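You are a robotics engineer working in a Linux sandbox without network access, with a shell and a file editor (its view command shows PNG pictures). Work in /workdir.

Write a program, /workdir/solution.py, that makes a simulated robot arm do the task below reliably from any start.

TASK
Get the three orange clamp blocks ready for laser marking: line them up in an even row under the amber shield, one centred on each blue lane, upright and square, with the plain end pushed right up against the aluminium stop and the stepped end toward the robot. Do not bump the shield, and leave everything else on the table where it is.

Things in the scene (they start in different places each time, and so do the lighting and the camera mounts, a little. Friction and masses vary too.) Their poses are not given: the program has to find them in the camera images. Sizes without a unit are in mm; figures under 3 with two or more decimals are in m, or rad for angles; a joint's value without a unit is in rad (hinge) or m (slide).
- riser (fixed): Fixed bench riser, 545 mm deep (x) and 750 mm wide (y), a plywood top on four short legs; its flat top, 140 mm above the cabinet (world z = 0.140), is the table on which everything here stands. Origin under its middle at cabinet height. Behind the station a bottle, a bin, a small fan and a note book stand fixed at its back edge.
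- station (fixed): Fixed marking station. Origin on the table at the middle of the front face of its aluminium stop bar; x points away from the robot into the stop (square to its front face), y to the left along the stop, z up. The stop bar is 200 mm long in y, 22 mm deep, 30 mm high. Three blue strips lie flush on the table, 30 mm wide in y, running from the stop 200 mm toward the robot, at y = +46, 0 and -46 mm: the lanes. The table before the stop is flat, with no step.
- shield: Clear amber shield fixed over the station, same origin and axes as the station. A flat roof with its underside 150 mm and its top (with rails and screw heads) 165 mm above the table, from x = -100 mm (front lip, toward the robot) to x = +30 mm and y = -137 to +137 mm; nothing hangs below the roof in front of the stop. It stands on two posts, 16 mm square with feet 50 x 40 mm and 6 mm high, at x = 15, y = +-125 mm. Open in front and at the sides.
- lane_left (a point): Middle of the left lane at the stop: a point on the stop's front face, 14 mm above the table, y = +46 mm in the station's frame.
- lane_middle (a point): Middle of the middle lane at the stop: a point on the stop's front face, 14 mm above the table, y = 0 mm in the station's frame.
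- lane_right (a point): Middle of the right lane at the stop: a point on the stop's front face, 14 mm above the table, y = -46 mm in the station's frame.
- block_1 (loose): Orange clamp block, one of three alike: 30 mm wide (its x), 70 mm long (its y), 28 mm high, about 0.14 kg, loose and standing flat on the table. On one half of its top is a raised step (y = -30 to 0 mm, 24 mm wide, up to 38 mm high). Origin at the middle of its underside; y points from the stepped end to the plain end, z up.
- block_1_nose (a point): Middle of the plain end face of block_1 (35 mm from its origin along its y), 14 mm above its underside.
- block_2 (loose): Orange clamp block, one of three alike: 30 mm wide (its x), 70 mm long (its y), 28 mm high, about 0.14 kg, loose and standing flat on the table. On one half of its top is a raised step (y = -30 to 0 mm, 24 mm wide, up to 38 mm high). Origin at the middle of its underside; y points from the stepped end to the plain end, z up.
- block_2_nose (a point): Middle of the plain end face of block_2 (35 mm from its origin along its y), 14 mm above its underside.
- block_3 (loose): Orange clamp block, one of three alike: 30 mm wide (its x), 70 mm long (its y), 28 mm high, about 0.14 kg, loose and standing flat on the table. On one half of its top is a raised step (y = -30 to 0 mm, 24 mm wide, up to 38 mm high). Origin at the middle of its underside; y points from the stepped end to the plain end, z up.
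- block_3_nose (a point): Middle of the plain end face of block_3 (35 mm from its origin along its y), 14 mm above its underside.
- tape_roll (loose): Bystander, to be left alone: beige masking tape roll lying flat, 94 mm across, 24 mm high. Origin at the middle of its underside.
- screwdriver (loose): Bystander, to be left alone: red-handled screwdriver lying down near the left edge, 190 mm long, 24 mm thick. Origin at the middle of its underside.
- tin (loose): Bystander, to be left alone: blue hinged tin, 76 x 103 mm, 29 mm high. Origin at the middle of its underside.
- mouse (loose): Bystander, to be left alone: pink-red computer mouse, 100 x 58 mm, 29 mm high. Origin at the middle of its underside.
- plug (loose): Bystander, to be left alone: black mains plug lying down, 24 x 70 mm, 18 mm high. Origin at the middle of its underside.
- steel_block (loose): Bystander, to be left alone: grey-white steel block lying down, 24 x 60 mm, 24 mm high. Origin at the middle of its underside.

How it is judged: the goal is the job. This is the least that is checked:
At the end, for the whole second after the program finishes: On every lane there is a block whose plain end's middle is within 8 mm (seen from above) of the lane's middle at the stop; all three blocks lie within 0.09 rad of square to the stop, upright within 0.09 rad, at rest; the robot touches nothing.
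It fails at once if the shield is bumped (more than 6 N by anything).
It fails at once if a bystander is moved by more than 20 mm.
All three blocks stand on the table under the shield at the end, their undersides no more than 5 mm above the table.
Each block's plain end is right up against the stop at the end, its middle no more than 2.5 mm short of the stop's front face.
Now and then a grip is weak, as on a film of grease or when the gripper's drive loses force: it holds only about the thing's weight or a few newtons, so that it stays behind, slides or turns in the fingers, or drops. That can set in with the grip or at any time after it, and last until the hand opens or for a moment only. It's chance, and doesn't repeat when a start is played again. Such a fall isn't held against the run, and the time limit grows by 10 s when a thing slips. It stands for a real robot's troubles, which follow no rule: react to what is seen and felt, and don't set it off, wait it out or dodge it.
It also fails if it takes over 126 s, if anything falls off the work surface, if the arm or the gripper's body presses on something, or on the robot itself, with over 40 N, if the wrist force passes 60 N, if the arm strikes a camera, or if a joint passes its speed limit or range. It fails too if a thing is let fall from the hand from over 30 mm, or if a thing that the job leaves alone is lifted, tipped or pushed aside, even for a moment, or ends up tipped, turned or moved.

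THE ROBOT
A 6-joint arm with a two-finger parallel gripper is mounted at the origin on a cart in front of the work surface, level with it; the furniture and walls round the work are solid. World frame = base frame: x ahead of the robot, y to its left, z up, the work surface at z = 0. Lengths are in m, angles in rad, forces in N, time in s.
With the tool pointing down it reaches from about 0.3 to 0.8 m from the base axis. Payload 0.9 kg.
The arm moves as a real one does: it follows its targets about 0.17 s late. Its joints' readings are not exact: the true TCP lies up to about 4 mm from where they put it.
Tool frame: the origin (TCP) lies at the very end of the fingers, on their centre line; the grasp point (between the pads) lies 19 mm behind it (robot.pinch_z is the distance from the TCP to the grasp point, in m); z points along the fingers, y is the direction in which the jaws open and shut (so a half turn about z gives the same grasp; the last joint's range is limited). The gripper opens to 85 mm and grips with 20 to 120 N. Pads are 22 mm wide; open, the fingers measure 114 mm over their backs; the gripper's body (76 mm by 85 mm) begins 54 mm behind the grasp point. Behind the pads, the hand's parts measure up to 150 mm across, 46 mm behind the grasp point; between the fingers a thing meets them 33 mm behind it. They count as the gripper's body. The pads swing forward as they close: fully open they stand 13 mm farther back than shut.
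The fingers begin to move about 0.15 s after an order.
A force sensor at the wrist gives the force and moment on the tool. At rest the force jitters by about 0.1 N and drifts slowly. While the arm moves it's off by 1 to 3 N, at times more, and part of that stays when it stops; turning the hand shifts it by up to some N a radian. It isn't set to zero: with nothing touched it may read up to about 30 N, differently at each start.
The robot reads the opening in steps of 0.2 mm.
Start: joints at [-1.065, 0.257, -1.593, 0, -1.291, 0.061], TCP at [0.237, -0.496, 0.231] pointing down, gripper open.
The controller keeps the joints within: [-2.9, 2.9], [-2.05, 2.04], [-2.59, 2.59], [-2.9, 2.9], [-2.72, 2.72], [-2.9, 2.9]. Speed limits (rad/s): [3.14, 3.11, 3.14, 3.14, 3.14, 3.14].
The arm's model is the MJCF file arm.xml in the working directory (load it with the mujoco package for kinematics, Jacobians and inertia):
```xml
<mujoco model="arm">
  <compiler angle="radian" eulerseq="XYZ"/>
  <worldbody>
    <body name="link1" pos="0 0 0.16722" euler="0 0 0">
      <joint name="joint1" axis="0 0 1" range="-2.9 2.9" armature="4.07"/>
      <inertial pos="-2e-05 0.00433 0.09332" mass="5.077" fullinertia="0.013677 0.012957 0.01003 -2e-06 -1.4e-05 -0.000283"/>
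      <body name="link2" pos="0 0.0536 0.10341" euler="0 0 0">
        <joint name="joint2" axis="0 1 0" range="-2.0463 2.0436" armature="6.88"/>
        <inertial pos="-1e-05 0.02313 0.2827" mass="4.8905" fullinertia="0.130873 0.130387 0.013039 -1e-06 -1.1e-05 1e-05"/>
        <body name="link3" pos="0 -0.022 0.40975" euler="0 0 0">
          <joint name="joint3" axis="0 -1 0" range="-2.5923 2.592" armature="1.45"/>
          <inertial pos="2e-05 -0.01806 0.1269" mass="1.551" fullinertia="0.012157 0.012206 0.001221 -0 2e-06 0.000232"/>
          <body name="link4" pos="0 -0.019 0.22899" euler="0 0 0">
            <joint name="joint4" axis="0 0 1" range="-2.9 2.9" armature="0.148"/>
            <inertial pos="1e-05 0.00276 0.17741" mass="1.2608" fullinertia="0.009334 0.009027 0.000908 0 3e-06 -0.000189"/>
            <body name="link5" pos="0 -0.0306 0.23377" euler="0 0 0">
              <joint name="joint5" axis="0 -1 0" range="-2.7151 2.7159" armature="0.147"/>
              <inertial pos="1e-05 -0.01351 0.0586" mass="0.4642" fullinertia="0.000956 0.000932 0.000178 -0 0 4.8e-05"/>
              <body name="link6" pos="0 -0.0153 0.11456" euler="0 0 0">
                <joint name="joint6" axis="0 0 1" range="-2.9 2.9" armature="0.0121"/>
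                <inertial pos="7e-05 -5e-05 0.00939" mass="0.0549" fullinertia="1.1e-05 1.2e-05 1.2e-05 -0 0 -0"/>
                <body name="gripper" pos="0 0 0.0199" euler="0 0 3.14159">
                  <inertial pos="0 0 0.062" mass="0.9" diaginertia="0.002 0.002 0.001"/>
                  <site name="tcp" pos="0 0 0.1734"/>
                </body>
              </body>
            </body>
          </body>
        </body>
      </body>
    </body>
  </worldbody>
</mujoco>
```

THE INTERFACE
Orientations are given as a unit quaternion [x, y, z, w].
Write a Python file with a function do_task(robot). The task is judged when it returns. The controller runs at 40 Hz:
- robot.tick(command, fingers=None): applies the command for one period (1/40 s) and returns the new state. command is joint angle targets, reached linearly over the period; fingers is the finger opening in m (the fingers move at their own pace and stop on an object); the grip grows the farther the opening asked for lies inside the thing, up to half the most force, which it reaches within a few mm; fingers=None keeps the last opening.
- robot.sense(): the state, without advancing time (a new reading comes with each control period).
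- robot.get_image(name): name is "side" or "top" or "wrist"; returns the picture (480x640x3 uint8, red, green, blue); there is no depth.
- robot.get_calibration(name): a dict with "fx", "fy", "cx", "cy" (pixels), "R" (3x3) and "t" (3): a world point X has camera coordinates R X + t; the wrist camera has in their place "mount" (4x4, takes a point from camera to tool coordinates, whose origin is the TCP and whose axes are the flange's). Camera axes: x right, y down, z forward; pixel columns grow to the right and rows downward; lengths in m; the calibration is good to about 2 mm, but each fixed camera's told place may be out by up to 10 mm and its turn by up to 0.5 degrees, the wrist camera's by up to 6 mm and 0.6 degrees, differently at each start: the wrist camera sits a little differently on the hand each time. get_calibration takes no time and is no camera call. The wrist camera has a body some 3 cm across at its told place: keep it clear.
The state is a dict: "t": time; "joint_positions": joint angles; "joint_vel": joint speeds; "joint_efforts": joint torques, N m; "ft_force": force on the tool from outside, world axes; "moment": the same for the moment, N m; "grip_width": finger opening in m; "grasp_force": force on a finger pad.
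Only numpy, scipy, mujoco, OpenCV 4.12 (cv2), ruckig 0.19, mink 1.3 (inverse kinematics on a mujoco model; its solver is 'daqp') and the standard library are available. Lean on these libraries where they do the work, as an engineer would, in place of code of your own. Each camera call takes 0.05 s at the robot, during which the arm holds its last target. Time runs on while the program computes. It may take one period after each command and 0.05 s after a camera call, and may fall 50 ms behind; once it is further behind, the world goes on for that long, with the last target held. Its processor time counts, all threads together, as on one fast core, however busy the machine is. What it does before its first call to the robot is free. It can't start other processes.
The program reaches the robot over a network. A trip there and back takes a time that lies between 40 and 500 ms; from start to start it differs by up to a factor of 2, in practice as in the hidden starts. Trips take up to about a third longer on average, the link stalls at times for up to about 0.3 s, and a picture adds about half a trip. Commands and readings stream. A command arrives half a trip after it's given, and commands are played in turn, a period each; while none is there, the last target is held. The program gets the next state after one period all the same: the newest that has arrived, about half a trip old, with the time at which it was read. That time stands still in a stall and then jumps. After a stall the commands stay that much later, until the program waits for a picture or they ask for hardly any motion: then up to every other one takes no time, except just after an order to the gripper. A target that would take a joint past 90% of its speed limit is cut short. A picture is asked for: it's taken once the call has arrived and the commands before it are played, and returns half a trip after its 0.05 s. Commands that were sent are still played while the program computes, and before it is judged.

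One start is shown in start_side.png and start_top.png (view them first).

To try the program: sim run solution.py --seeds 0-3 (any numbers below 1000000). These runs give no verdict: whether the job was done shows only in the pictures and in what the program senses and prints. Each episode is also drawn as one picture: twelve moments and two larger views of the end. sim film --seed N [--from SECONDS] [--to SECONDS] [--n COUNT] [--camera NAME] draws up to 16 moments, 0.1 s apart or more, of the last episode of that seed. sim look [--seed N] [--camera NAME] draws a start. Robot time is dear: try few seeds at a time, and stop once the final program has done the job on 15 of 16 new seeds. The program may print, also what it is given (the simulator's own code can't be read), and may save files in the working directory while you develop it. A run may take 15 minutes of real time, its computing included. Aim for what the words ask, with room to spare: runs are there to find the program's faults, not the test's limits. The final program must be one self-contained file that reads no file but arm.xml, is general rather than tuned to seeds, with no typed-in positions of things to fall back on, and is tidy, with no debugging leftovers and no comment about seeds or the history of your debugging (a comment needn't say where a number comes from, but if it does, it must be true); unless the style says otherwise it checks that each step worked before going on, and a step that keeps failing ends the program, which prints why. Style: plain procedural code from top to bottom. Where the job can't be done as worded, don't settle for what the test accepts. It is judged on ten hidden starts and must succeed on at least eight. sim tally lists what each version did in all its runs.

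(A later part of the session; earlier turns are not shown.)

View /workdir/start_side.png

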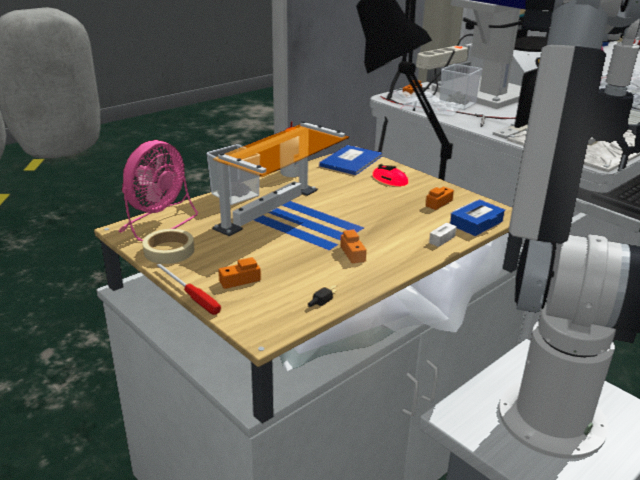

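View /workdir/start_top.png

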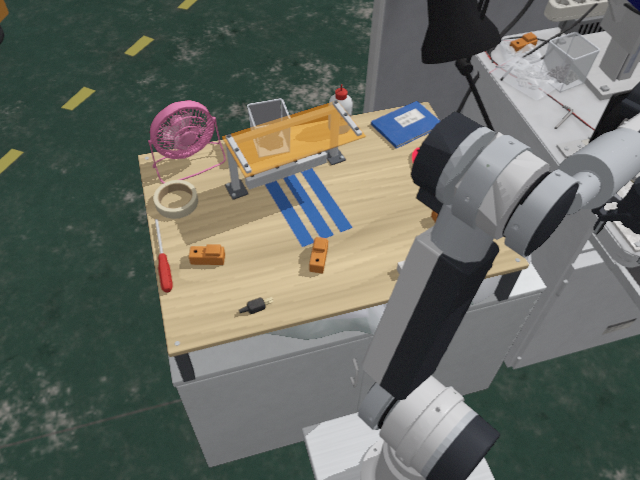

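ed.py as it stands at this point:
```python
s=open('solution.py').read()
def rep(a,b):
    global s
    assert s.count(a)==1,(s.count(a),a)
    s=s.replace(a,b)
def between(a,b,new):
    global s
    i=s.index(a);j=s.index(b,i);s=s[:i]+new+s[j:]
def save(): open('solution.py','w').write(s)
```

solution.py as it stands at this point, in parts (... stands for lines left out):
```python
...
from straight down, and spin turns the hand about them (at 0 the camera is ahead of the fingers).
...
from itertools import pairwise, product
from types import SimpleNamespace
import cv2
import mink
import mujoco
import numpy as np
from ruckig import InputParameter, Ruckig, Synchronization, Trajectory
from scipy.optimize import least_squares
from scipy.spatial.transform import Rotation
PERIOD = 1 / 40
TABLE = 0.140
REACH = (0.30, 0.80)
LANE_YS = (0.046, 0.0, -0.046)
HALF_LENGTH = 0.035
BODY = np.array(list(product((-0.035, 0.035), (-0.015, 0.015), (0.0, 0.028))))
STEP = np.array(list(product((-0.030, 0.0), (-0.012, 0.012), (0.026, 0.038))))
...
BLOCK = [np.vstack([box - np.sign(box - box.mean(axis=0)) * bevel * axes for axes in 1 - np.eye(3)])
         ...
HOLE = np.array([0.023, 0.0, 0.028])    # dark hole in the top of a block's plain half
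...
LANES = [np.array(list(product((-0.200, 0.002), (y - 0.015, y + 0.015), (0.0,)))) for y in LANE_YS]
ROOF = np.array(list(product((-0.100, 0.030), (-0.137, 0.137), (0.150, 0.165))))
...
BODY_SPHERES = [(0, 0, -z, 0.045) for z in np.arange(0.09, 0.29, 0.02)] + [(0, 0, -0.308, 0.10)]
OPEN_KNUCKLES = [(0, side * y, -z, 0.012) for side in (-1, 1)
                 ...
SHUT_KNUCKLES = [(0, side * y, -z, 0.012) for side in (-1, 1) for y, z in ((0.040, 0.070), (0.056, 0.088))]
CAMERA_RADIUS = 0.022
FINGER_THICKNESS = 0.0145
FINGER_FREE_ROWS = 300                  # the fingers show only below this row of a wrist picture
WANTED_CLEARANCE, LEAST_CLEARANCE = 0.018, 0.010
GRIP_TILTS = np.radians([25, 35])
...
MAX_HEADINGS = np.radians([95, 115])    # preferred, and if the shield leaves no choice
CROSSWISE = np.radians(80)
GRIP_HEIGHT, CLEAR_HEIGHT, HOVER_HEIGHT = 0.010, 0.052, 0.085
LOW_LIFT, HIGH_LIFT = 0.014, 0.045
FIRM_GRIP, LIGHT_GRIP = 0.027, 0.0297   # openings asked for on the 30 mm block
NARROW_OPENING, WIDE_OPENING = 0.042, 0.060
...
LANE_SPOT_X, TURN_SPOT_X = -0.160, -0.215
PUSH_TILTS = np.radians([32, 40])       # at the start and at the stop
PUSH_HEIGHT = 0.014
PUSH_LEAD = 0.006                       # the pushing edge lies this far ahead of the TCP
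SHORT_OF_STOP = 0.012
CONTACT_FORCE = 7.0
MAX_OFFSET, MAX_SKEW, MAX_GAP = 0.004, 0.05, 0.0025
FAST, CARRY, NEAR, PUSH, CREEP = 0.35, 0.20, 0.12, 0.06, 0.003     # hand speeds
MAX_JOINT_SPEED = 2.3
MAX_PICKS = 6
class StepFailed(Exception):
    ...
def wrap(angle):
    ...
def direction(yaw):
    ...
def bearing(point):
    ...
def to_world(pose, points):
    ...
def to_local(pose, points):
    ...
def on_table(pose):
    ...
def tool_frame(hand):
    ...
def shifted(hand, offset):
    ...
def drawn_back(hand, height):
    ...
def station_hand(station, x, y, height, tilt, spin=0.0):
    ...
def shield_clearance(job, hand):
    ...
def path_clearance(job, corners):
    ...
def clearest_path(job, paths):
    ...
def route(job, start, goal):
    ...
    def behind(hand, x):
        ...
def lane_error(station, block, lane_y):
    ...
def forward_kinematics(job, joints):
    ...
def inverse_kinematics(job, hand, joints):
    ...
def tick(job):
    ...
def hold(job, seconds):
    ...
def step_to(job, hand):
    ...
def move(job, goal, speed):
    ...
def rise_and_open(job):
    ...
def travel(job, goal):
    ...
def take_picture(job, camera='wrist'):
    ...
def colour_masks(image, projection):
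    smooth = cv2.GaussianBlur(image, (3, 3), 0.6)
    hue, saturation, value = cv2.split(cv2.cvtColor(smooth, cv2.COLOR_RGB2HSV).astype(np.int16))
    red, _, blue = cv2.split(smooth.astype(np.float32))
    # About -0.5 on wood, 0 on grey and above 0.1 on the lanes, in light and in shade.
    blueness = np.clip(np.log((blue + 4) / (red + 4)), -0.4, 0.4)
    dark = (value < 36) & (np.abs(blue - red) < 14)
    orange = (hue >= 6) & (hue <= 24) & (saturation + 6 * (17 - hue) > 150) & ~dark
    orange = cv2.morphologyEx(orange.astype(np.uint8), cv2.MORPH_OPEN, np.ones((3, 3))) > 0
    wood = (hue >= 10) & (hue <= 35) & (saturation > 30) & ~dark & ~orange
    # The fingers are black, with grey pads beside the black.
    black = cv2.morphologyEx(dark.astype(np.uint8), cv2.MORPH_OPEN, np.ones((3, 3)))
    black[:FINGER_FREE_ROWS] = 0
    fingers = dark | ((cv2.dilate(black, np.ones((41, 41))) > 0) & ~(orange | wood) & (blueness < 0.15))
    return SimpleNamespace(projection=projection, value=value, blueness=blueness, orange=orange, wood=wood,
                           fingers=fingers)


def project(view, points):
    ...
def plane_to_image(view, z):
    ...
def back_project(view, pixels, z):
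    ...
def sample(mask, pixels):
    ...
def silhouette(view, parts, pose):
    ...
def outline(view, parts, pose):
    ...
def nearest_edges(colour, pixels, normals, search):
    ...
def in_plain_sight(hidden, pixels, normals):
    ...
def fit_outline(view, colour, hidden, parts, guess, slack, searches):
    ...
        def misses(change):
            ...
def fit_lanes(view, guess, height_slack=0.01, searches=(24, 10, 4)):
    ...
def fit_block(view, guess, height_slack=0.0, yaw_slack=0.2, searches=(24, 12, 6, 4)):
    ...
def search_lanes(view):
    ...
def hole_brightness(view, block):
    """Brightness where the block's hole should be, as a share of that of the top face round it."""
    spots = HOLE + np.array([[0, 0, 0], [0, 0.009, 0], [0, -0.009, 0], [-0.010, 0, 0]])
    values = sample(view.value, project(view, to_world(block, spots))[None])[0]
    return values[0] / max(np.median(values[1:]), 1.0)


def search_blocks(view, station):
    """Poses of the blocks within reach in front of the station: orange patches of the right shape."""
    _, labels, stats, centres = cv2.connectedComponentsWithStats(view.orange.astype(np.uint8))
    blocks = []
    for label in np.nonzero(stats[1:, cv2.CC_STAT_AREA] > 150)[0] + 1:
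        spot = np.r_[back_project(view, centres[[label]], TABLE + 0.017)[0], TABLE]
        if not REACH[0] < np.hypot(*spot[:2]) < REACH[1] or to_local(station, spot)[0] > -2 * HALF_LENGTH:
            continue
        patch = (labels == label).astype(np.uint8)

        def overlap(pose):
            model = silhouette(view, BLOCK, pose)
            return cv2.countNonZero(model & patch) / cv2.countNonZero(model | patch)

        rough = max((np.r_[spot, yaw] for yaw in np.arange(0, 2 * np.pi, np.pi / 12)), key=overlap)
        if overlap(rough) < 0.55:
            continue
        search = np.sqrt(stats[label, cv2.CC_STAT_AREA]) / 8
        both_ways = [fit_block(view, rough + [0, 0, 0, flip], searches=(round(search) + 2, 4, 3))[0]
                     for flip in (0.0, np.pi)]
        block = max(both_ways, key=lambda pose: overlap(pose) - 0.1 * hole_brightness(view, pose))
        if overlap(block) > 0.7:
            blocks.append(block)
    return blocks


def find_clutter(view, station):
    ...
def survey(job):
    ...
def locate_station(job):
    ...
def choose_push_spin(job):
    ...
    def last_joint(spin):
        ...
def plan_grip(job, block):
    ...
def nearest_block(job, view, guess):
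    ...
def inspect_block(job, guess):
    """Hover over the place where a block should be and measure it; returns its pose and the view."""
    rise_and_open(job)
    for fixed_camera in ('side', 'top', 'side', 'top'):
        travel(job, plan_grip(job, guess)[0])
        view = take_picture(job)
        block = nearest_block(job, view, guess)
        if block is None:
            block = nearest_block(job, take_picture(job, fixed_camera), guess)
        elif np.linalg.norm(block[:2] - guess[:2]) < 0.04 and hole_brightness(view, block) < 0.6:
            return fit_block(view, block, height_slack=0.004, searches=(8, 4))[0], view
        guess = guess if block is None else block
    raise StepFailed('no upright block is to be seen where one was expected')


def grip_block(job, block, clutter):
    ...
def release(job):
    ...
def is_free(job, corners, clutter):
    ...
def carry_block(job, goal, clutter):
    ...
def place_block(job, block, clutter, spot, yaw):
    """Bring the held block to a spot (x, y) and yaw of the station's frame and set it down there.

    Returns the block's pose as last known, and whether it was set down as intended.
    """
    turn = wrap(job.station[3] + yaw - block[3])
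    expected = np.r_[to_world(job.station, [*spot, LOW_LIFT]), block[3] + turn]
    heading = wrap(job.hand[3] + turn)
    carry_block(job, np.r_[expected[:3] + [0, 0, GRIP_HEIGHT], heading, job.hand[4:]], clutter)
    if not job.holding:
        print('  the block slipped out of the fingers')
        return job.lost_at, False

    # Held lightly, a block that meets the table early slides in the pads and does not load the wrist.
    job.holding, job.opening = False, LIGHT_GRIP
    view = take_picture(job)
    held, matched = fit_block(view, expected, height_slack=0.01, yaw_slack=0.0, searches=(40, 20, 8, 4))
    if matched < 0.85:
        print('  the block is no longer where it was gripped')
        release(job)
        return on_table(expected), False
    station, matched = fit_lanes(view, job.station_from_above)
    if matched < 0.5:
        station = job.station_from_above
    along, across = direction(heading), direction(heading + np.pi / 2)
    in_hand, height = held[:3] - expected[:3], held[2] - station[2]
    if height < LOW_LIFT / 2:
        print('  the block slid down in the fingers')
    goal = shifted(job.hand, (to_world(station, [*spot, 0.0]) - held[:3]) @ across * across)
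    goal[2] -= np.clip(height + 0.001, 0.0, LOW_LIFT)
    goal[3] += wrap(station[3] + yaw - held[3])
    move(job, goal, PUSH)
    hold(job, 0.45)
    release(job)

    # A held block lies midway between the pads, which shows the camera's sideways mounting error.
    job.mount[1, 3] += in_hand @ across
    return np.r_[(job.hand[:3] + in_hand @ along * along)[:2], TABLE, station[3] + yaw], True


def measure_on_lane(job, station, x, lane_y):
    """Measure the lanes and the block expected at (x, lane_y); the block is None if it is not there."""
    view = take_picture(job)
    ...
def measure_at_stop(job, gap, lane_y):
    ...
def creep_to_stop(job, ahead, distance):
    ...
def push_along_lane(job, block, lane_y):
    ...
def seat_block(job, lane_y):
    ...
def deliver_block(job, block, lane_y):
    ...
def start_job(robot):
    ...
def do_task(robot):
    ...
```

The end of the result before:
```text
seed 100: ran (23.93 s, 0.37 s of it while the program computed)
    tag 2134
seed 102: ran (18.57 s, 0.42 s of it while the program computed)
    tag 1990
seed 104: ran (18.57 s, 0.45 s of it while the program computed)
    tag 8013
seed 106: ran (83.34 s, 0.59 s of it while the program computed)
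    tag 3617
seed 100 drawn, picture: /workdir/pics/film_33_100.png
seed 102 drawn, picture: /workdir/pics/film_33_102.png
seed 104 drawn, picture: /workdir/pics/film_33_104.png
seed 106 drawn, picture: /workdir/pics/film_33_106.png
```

```bash
cd /workdir; cat > t6.py <<'E'
import pickle,numpy as np,cv2,glob,sys
import solution as S
np.set_printoptions(precision=1,suppress=True)
out=[]
for tag in sys.argv[1:]:
    R=pickle.load(open(f'd/r_{tag}.pkl','rb'));n=0
    for i,r in enumerate(R['views']):
        for lanes,g,p,m in r['fits']:
            if not lanes and abs(g[2]-.154)<1e-6:
                v=S.colour_masks(r['im'],r['P']);p,m2=S.fit_block(v,g,height_slack=0.01,yaw_slack=0.,searches=(40,20,8,4))
                print(tag,i,(p-g)*1e3,round(m,2),round(m2,2))
                if m<.85 and n<2:
                    n+=1;k=3;u0,v0=170,190
                    o=r['im'][:,:,::-1].copy();o[v.fingers]=o[v.fingers]//2+(0,50,0);o=cv2.resize(o[v0:,u0:u0+200],None,fx=k,fy=k,interpolation=cv2.INTER_CUBIC)
                    for c in cv2.findContours(cv2.resize(v.orange[v0:,u0:u0+200].astype('uint8'),None,fx=k,fy=k),0,1)[0]: cv2.drawContours(o,[c],0,(255,0,255))
                    for u in S.project(v,S.to_world(p,S.outline(v,S.BLOCK,p)[0])): cv2.circle(o,tuple(((u-[u0,v0]+.5)*k-.5).round().astype(int)),2,(255,255,255),-1)
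                    out.append(o)
out=out[:8]
while len(out)%4: out.append(out[0]*0)
if out: cv2.imwrite('pics/m.png',np.vstack([np.hstack(out[k:k+4]) for k in range(0,len(out),4)]))
E
python t6.py 2134 1990 8013 3617
```

View /workdir/pics/m.png

```text
2134 3 [-0.   0.3 -0.2  0. ] 0.94 0.94
2134 5 [ 1.4 -0.2  0.1  0. ] 0.7 0.7
1990 3 [ 0.3  0.3 -4.2  0. ] 0.8 0.8
1990 5 [ 0.6  0.3 -3.   0. ] 0.8 0.8
8013 3 [-0.4  1.4  0.9  0. ] 0.83 0.83
8013 5 [0.2 1.1 1.5 0. ] 0.8 0.8
3617 3 [1.  0.9 2.5 0. ] 0.83 0.83
3617 5 [ 0.1 -1.1  3.2  0. ] 0.86 0.86
3617 10 [-0.1  0.1  2.5  0. ] 0.8 0.8
3617 12 [ 0.3 -0.1  3.4  0. ] 0.9 0.9
3617 17 [-0.   0.4  4.   0. ] 0.84 0.84
3617 19 [ 0.4 -0.1  2.9  0. ] 0.8 0.8
```

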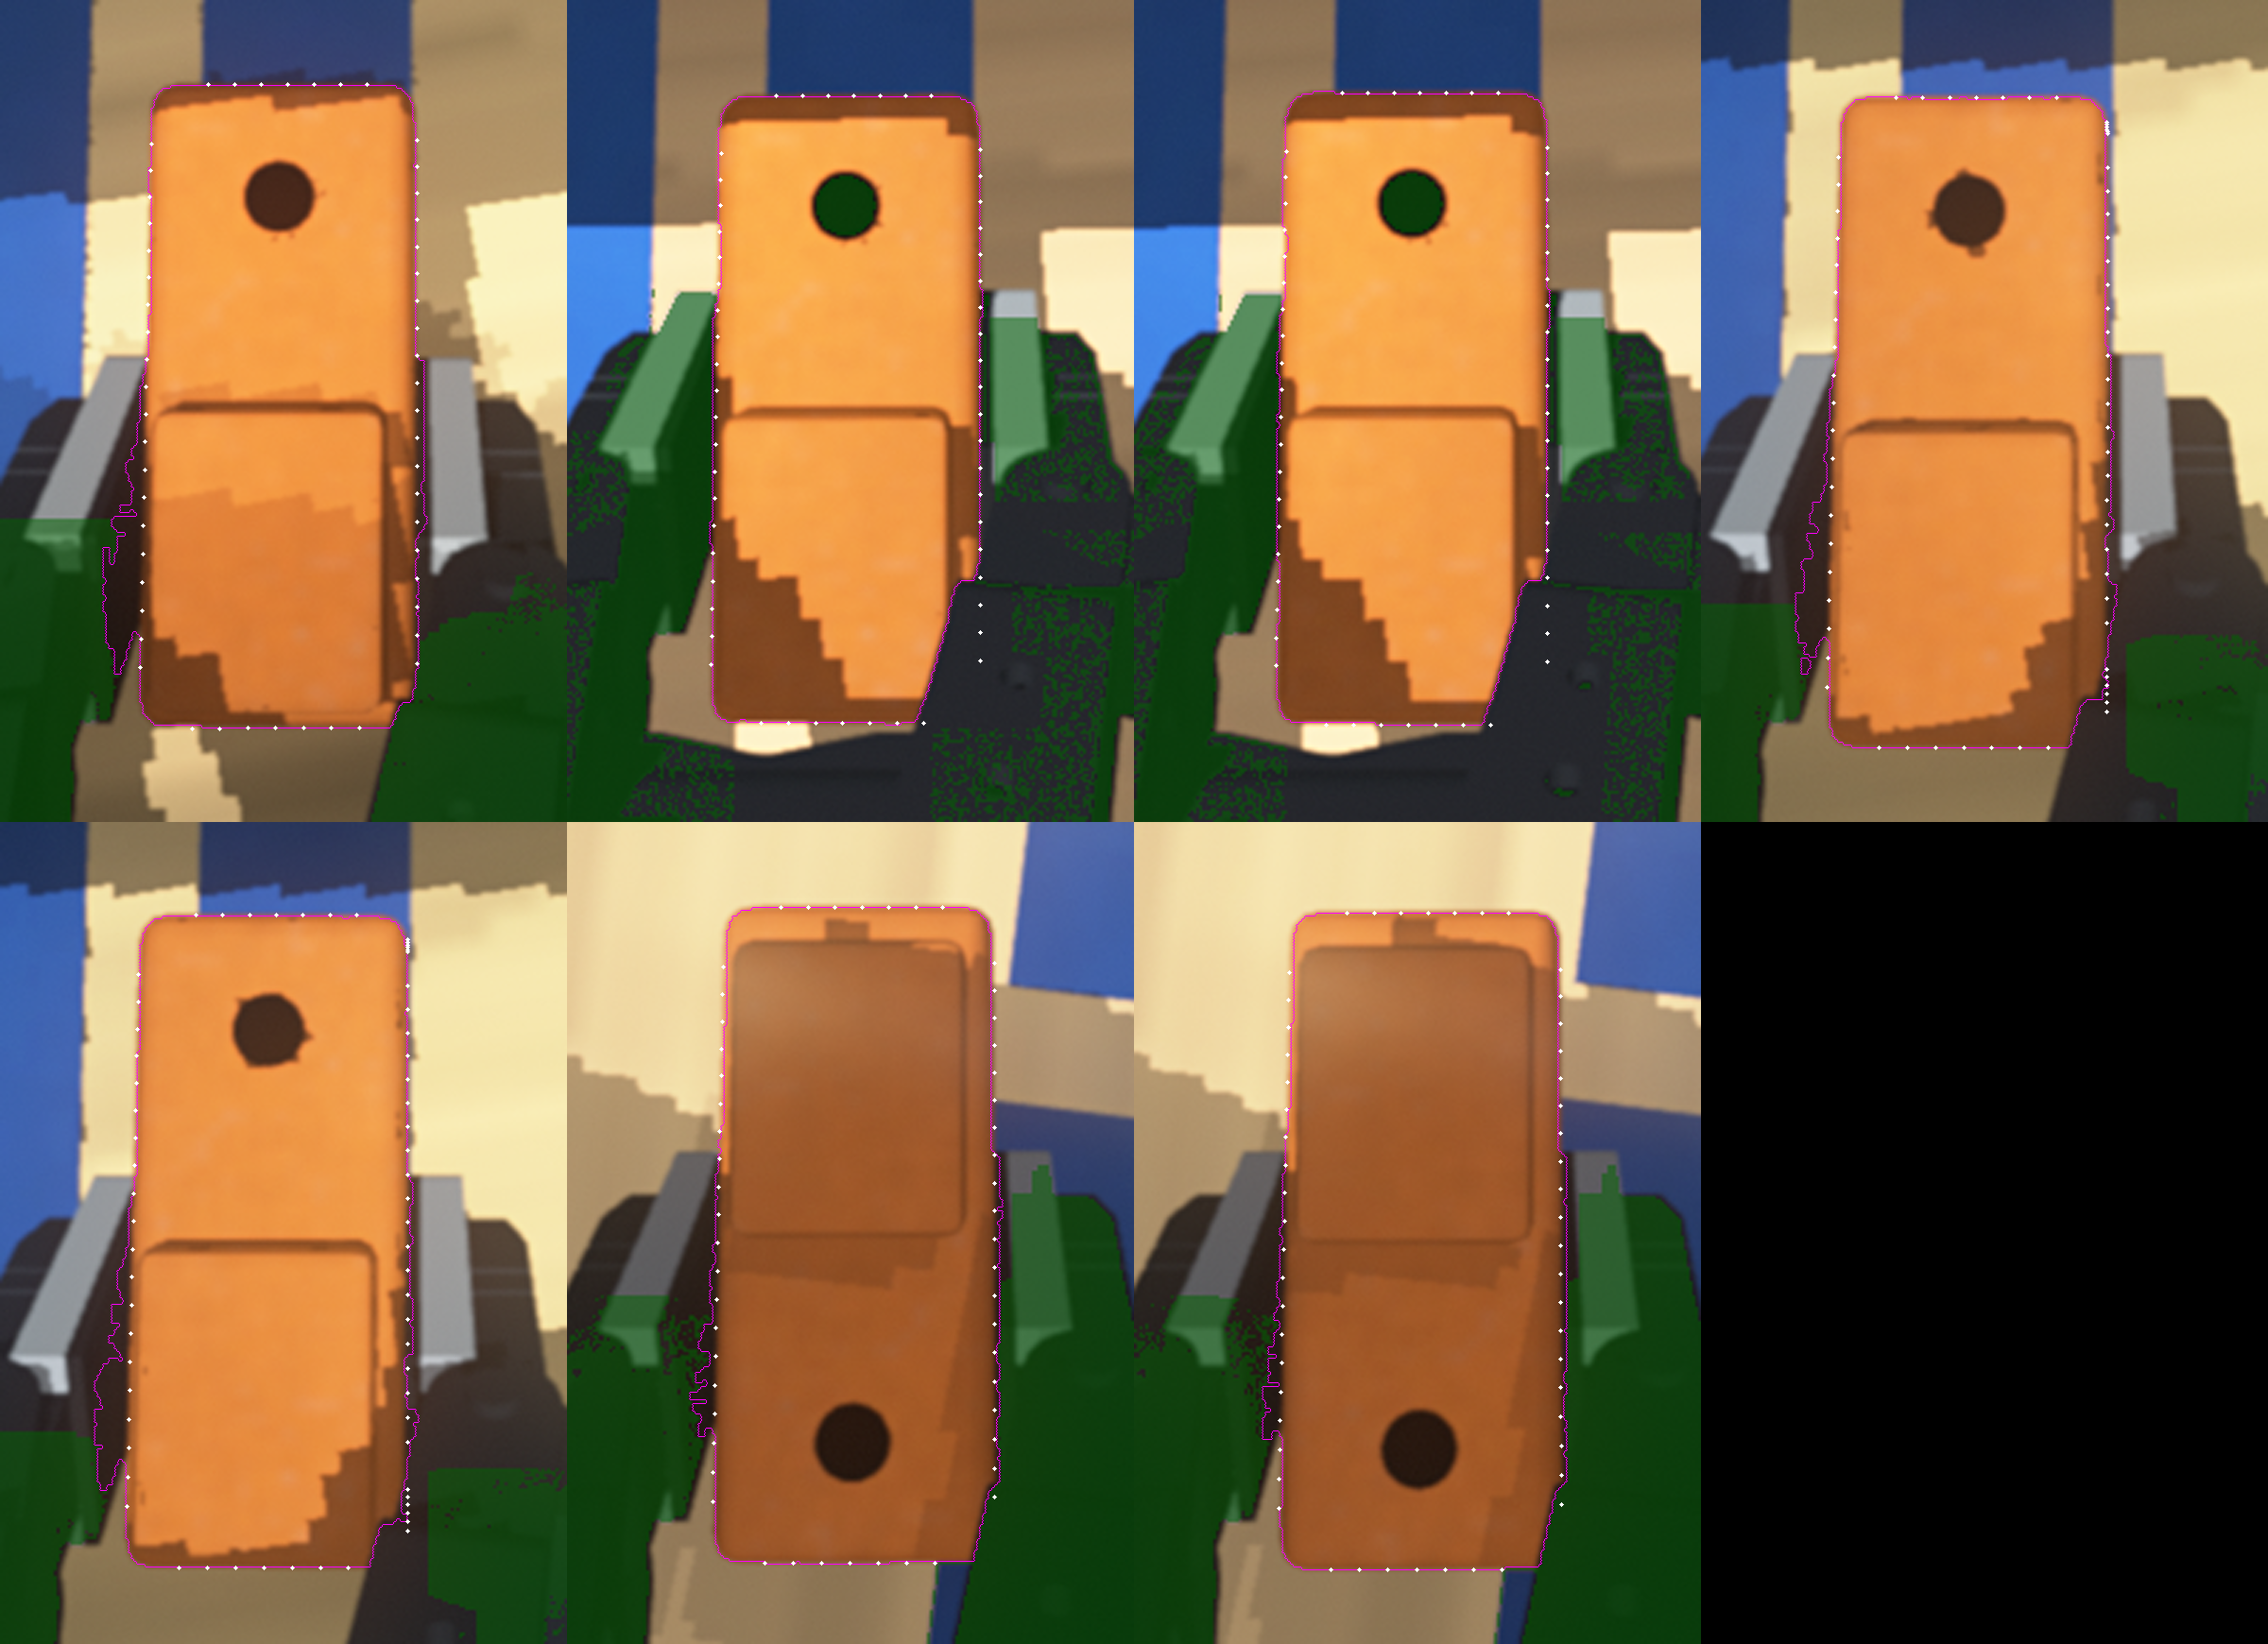

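```bash
cd /workdir; python - <<'E'
from ed import *
between("    dark = (value < 36)","    return SimpleNamespace(projection",'''    orange = (hue >= 6) & (hue <= 24) & (saturation + 6 * (17 - hue) > 150) & (red - blue > 25)
    orange = cv2.morphologyEx(orange.astype(np.uint8), cv2.MORPH_OPEN, np.ones((3, 3))) > 0
    wood = (hue >= 10) & (hue <= 35) & (saturation > 30) & (red - blue > 14) & ~orange
    # The fingers are near black, with grey pads beside the black.
    black = (value < 70) & (red - blue < 36) & (blueness < 0.35)
    black[:FINGER_FREE_ROWS] = False
    black = cv2.morphologyEx(black.astype(np.uint8), cv2.MORPH_OPEN, np.ones((3, 3)))
    pads = (cv2.dilate(black, np.ones((51, 51))) > 0) & ~(orange | wood) & (blueness < 0.35)
    fingers = (cv2.dilate(black, np.ones((3, 3))) > 0) | pads
''')
rep("    if matched < 0.85:\n        print('  the block is no","    if matched < 0.55 or hole_brightness(view, held) > 0.6:\n        print('  the block is no")
save()
E
python t6.py 2134 1990 8013 3617
cat > t7.py <<'E'
import pickle,numpy as np,glob,collections
import solution as S
np.set_printoptions(precision=2,suppress=True,linewidth=170)
D=collections.defaultdict(list)
for f in sorted(glob.glob('d/r_*.pkl')):
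    R=pickle.load(open(f,'rb'))
    for i,r in enumerate(R['views']):
        v=S.colour_masks(r['im'],r['P']);F=[(l,g[:4],p[:4],m) for l,g,p,m in r['fits']];w=(f[4:8],i)
        if not F: continue
        held=[x for x in F if not x[0] and abs(x[1][2]-.154)<1e-6];lan=[x for x in F if x[0]]
        if i==0:
            st,m=S.fit_lanes(v,S.search_lanes(v),0.,(5,3));D['side lanes .7'].append((m,w));D['side n'].append((len(S.search_blocks(v,st)),w))
        elif i==1: D['over .85'].append((S.fit_lanes(v,S.search_lanes(v))[1],w))
        elif held:
            p,m=S.fit_block(v,held[0][1],0.01,0.,(40,20,8,4));D['held .55'].append((m,w));D['held -hole -.6'].append((-S.hole_brightness(v,p),w));D['held dz'].append((-abs(p-held[0][2])[2]*1e3,w))
            if lan: D['held lanes .5'].append((S.fit_lanes(v,lan[0][1])[1],w))
        elif lan and len(F)==2:
            st,m=S.fit_lanes(v,lan[0][1]);D['push lanes .5'].append((m,w));D['push dst'].append((-abs(st-lan[0][2])[:3].max()*1e3,w));D['push block .45'].append((S.fit_block(v,F[1][1])[1],w))
        elif not lan:
            B=S.search_blocks(v,R['station'][:4]);b=min(B,key=lambda b:np.linalg.norm(b[:2]-F[-1][2][:2]));D['hover -hole -.6'].append((-S.hole_brightness(v,b),w))
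            mo=S.silhouette(v,S.BLOCK,b)>0;import cv2;pa=v.orange&(cv2.dilate(mo.astype('uint8'),np.ones((31,31)))>0);D['hover iou .7'].append(((mo&pa).sum()/(mo|pa).sum(),w))
for k,x in D.items(): print(k,len(x),[(round(float(a),2),*w) for a,w in sorted(x)[:4]])
E
python t7.py
```

View /workdir/pics/m.png

```text
2134 3 [-0.   0.3 -0.2  0. ] 0.94 1.0
2134 5 [ 1.4 -0.1 -0.   0. ] 0.7 0.91
1990 3 [ 0.3  0.3 -4.3  0. ] 0.8 1.0
1990 5 [ 0.6  0.4 -3.1  0. ] 0.8 1.0
8013 3 [-0.4  1.4  0.7  0. ] 0.83 0.91
8013 5 [0.2 1.1 1.4 0. ] 0.8 0.91
3617 3 [1.  0.9 2.4 0. ] 0.83 1.0
3617 5 [ 0.1 -1.1  2.9  0. ] 0.86 0.97
3617 10 [-0.1  0.1  2.4  0. ] 0.8 0.97
3617 12 [ 0.2 -0.1  3.1  0. ] 0.9 1.0
3617 17 [-0.   0.4  3.8  0. ] 0.84 1.0
3617 19 [ 0.4 -0.   2.6  0. ] 0.8 0.91
side lanes .7 9 [(0.97, '8992', 0), (0.99, '1990', 0), (0.99, '8013', 0), (0.99, '1358', 0)]
side n 9 [(3.0, '1358', 0), (3.0, '1990', 0), (3.0, '2134', 0), (3.0, '2913', 0)]
over .85 9 [(1.0, '1358', 1), (1.0, '1990', 1), (1.0, '2134', 1), (1.0, '2913', 1)]
hover -hole -.6 38 [(-0.39, '3617', 2), (-0.35, '3617', 16), (-0.35, '3617', 9), (-0.28, '3617', 18)]
hover iou .7 38 [(0.92, '3850', 2), (0.93, '3850', 4), (0.93, '3850', 16), (0.93, '1990', 2)]
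held .55 38 [(0.0, '4715', 3), (0.24, '1358', 8), (0.25, '2913', 8), (0.4, '1358', 15)]
held -hole -.6 38 [(-1.01, '4715', 3), (-1.01, '1358', 8), (-0.55, '3617', 19), (-0.53, '3617', 5)]
held dz 38 [(-0.55, '1358', 8), (-0.35, '3617', 5), (-0.29, '3617', 12), (-0.23, '3617', 19)]
held lanes .5 24 [(1.0, '3850', 17), (1.0, '4715', 5), (1.0, '1358', 3), (1.0, '1358', 10)]
push lanes .5 52 [(0.98, '3850', 6), (0.98, '2913', 19), (0.98, '4715', 20), (0.99, '2913', 18)]
push dst 52 [(-0.2, '1358', 19), (-0.13, '2913', 20), (-0.13, '3850', 20), (-0.06, '2913', 12)]
push block .45 52 [(0.67, '4715', 20), (0.68, '3850', 12), (0.69, '3850', 19), (0.7, '4715', 15)]
```

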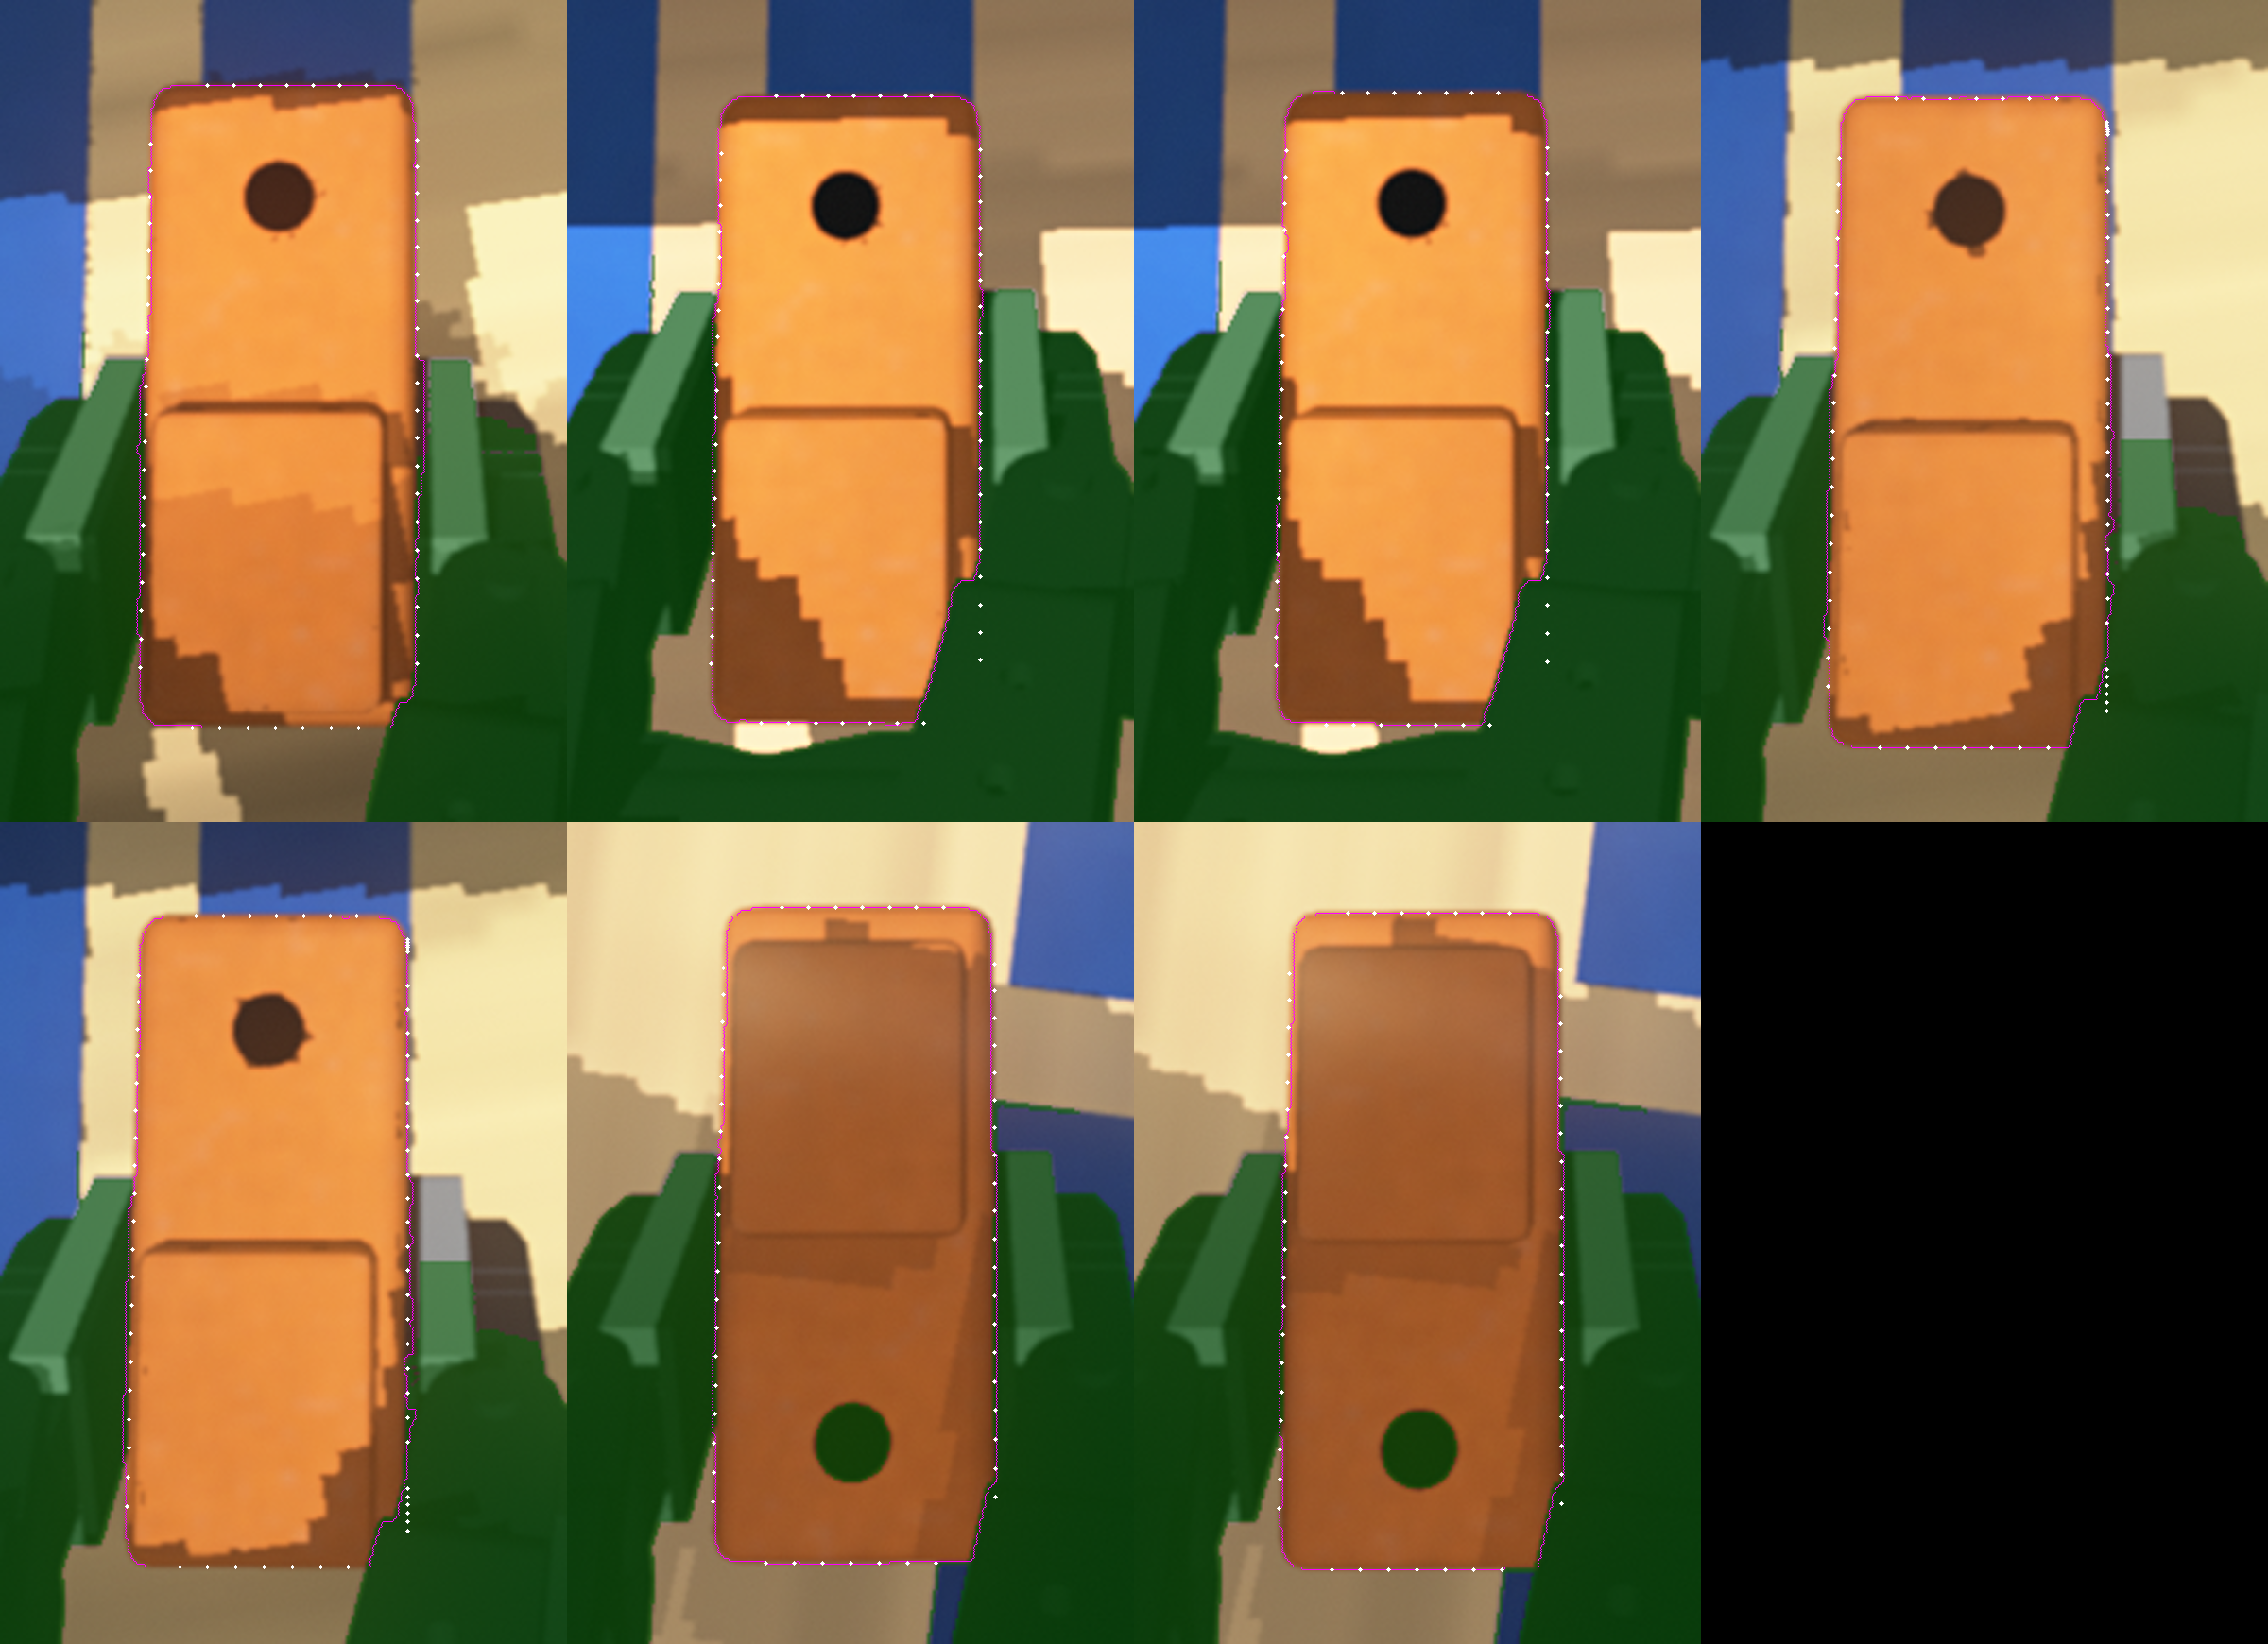

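```bash
cd /workdir; cat > t8.py <<'E'
import pickle,numpy as np,glob,cv2
import solution as S
Ho=np.zeros((32,256));Hw=Ho.copy();worst=[]
for f in sorted(glob.glob('d/r_*.pkl')):
    R=pickle.load(open(f,'rb'))
    for i,r in enumerate(R['views'][2:],2):
        b=[x for x in r['fits'] if not x[0]]
        if not b or b[-1][3]<.6: continue
        v=S.colour_masks(r['im'],r['P']);m=S.silhouette(v,S.BLOCK,b[-1][2][:4]);h=cv2.cvtColor(cv2.GaussianBlur(r['im'],(3,3),.6),cv2.COLOR_RGB2HSV)
        ins=(cv2.erode(m,np.ones((7,7)))>0)&~v.fingers&(h[...,2]>75)&(h[...,1]>50);ring=(cv2.dilate(m,np.ones((121,121)))>0)&(cv2.dilate(m,np.ones((9,9)))==0)&(v.blueness<-.1)&~v.fingers
        ok=h[...,0]<32
        np.add.at(Ho,(h[...,0][ins&ok],h[...,1][ins&ok]),1)
        if len(r['fits'])>2 or abs(b[-1][1][2]-.154)<1e-6: np.add.at(Hw,(h[...,0][ring&ok],h[...,1][ring&ok]),1)
        worst.append((v.orange[ins].mean(),f,i))
print([(round(a,3),f[4:8],i) for a,f,i in sorted(worst)[:8]])
im=np.dstack([np.log1p(Hw)/np.log1p(Hw.max()),0*Ho,np.log1p(Ho)/np.log1p(Ho.max())]);im[...,1]=im[...,0]*.7
im=cv2.resize((im*255).astype('uint8'),(1280,640),interpolation=0)
for h in range(0,32,2): cv2.putText(im,str(h),(2,h*20+15),0,.5,(255,255,255))
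for s in range(0,256,20): cv2.putText(im,str(s),(s*5,635),0,.5,(255,255,255))
cv2.line(im,(5*(150-66),130),(5*(150+42),490),(255,255,255))
o=[pickle.load(open(f,'rb'))['views'][i]['im'][:,:,::-1] for a,f,i in sorted(worst)[:2]]
cv2.imwrite('pics/m.png',np.vstack([im,np.hstack(o)]))
E
python t8.py
```

View /workdir/pics/m.png

```text
[(np.float64(0.988), '2913', 15), (np.float64(0.995), '3617', 15), (np.float64(0.995), '3617', 14), (np.float64(0.996), '3617', 8), (np.float64(0.996), '3617', 7), (np.float64(0.998), '4715', 20), (np.float64(0.998), '4715', 10), (np.float64(0.999), '1358', 20)]
```

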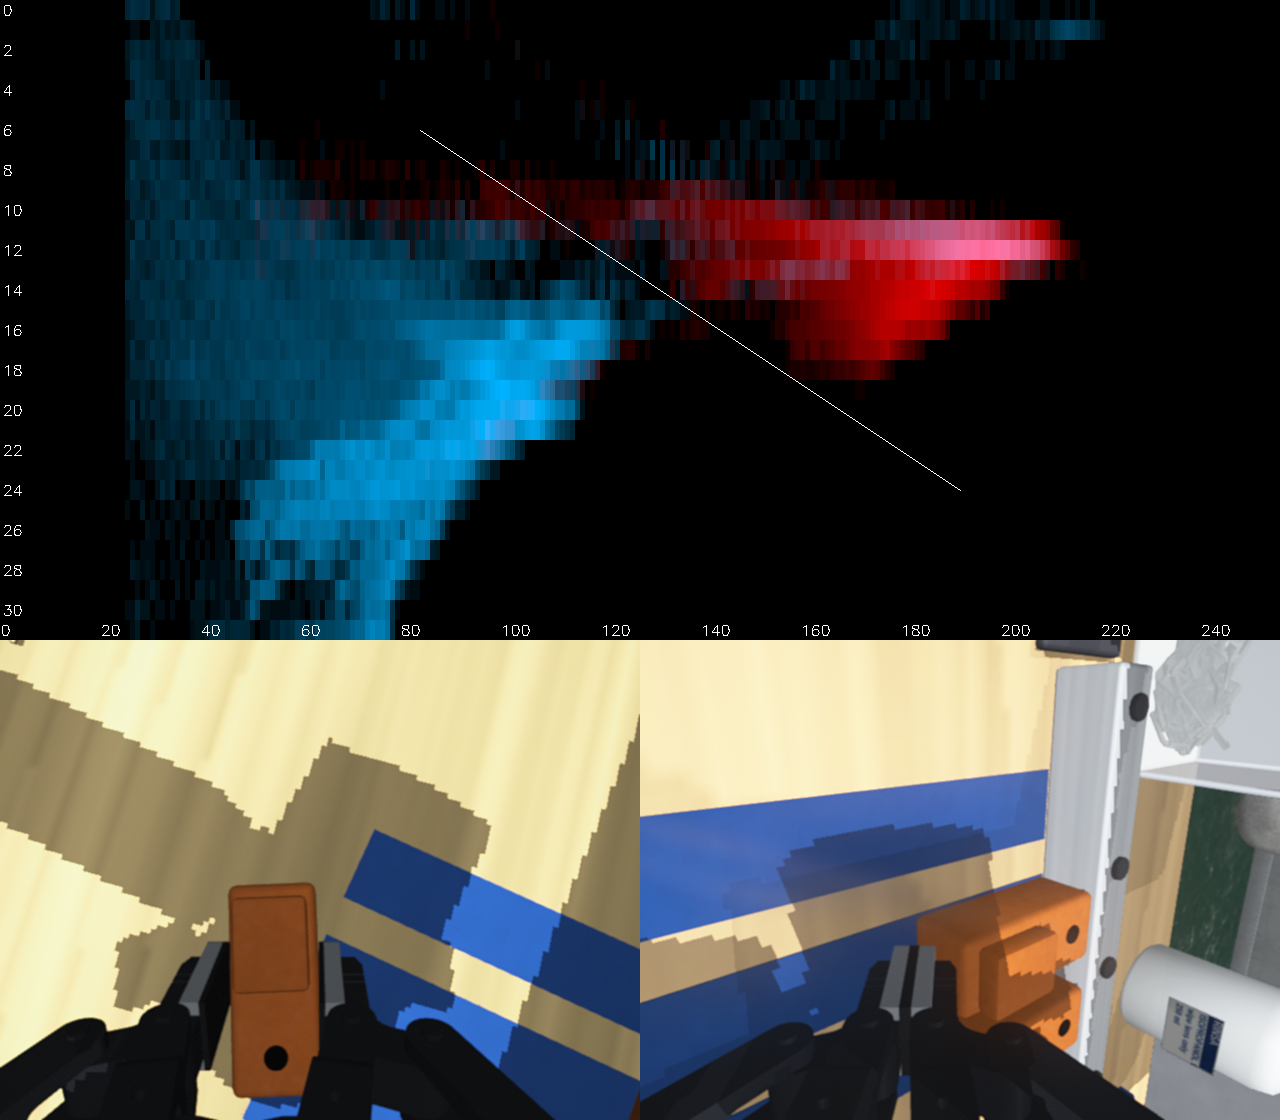

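```bash
cd /workdir; python - <<'E'
from ed import *
rep("    if matched < 0.55 or hole_brightness(view, held) > 0.6:","    if matched < 0.55 or not shows_hole(view, held) or job.state['grasp_force'] < 0.5:")
rep("hole_brightness(view, block) < 0.6:","shows_hole(view, block):")
rep("def search_blocks(","def shows_hole(view, block):\n    return hole_brightness(view, block) < 0.8\n\n\ndef search_blocks(")
rep('''    if height < LOW_LIFT / 2:
        print('  the block slid down in the fingers')
''','')
rep('''    # A held block lies midway between the pads, which shows the camera's sideways mounting error.
    job.mount[1, 3] += in_hand @ across
''','''    if height < LOW_LIFT / 2:
        print('  the block had slid down in the fingers')
    else:
        # A well held block lies midway between the pads, which shows the camera's sideways mounting error.
        job.mount[1, 3] += in_hand @ across
''')
save()
E
cat solution.py hook.py > dev.py; sim run dev.py --seeds 100,102,104,106; python t7.py
```

```text
seed 100: ran (92.03 s, 0.63 s of it while the program computed)
  peaks (forces smoothed over 0.04 s; joint_speed as a share of its limit): {'wrist_N': 25.41, 'joint_speed': 0.72}
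  printed:
    lane at y = -46 mm, t = 4.5 s
      set down +0.1 mm off the lane, skew -0.013 rad
      gap -1.4 mm, -0.9 mm off the lane, skew -0.006 rad
    lane at y = +0 mm, t = 34.0 s
      set down -0.2 mm off the lane, skew -0.011 rad
      gap -1.2 mm, -0.9 mm off the lane, skew -0.005 rad
    lane at y = +46 mm, t = 65.4 s
      set down +0.1 mm off the lane, skew -0.006 rad
      gap -1.0 mm, -0.7 mm off the lane, skew -0.007 rad
    all three blocks are at the stop, t = 86.7 s
    EVAL L,M,R +0.3/+0.008(1.0) -0.7/-0.007(1.0) -0.8/-0.009(1.0)
    tag 2134
seed 102: ran (83.24 s, 0.6 s of it while the program computed)
  peaks (forces smoothed over 0.04 s; joint_speed as a share of its limit): {'wrist_N': 25.79, 'joint_speed': 0.72}
  printed:
    lane at y = -46 mm, t = 4.0 s
      set down -0.3 mm off the lane, skew +0.003 rad
      gap -1.9 mm, -0.6 mm off the lane, skew -0.000 rad
    lane at y = +0 mm, t = 22.0 s
      set down -0.4 mm off the lane, skew -0.002 rad
      gap -1.5 mm, -0.4 mm off the lane, skew +0.001 rad
    lane at y = +46 mm, t = 51.8 s
      the block is no longer where it was gripped
      set down -0.5 mm off the lane, skew +0.011 rad
      gap -1.3 mm, -0.8 mm off the lane, skew -0.007 rad
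    all three blocks are at the stop, t = 78.0 s
    EVAL L,M,R +0.6/+0.009(1.0) +0.3/+0.009(1.0) +0.0/+0.001(1.0)
    tag 1990
seed 104: ran (67.34 s, 0.67 s of it while the program computed)
  peaks (forces smoothed over 0.04 s; joint_speed as a share of its limit): {'wrist_N': 24.67, 'joint_speed': 0.69}
  printed:
    lane at y = -46 mm, t = 4.2 s
      set down -0.2 mm off the lane, skew -0.011 rad
      gap -1.1 mm, -0.4 mm off the lane, skew -0.000 rad
    lane at y = +0 mm, t = 22.1 s
      set down -0.3 mm off the lane, skew -0.007 rad
      gap -1.2 mm, -0.3 mm off the lane, skew -0.001 rad
    lane at y = +46 mm, t = 41.8 s
      set down +0.0 mm off the lane, skew -0.007 rad
      gap -0.7 mm, -0.8 mm off the lane, skew -0.008 rad
    all three blocks are at the stop, t = 62.2 s
    EVAL L,M,R -0.0/+0.005(1.0) +0.2/+0.001(1.0) -0.2/-0.002(1.0)
    tag 8013
seed 106: ran (100.87 s, 0.74 s of it while the program computed)
  peaks (forces smoothed over 0.04 s; joint_speed as a share of its limit): {'wrist_N': 23.78, 'joint_speed': 0.72}
  printed:
    lane at y = -46 mm, t = 4.2 s
      set down -0.7 mm off the lane, skew -0.003 rad
      gap -1.4 mm, +1.4 mm off the lane, skew -0.000 rad
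    lane at y = +0 mm, t = 34.0 s
      set down -0.4 mm off the lane, skew -0.009 rad
      gap -1.5 mm, -0.9 mm off the lane, skew -0.009 rad
    lane at y = +46 mm, t = 64.8 s
      the block had slid down in the fingers
      set down -0.7 mm off the lane, skew -0.009 rad
      gap -1.2 mm, -0.8 mm off the lane, skew +0.001 rad
    all three blocks are at the stop, t = 95.6 s
    EVAL L,M,R -0.3/+0.009(1.0) -0.6/-0.004(1.0) +1.1/-0.016(1.0)
    tag 3617
seed 100 drawn, picture: /workdir/pics/film_37_100.png
seed 102 drawn, picture: /workdir/pics/film_37_102.png
seed 104 drawn, picture: /workdir/pics/film_37_104.png
seed 106 drawn, picture: /workdir/pics/film_37_106.png
4 run
side lanes .7 9 [(0.97, '8992', 0), (0.99, '1990', 0), (0.99, '8013', 0), (0.99, '1358', 0)]
side n 9 [(3.0, '1358', 0), (3.0, '1990', 0), (3.0, '2134', 0), (3.0, '2913', 0)]
over .85 9 [(1.0, '1358', 1), (1.0, '1990', 1), (1.0, '2134', 1), (1.0, '2913', 1)]
hover -hole -.6 45 [(-0.39, '3617', 2), (-0.35, '3617', 16), (-0.35, '3617', 9), (-0.28, '3617', 4)]
hover iou .7 45 [(0.92, '3850', 2), (0.93, '3850', 4), (0.93, '3850', 16), (0.93, '1990', 9)]
held .55 45 [(0.0, '4715', 3), (0.24, '1358', 8), (0.25, '2913', 8), (0.4, '1358', 15)]
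held -hole -.6 45 [(-1.01, '4715', 3), (-1.01, '1358', 8), (-1.01, '1990', 15), (-0.53, '3617', 12)]
held dz 45 [(-0.55, '1358', 8), (-0.1, '3850', 17), (-0.08, '3850', 5), (-0.07, '1358', 15)]
held lanes .5 39 [(1.0, '1990', 10), (1.0, '8013', 8), (1.0, '3850', 17), (1.0, '4715', 5)]
push lanes .5 82 [(0.98, '3850', 6), (0.98, '8013', 11), (0.98, '1990', 20), (0.98, '8013', 16)]
push dst 82 [(-0.2, '1358', 19), (-0.13, '2913', 20), (-0.13, '3850', 20), (-0.06, '2913', 12)]
push block .45 82 [(0.67, '4715', 20), (0.68, '8013', 15), (0.68, '3850', 12), (0.69, '2134', 14)]
```

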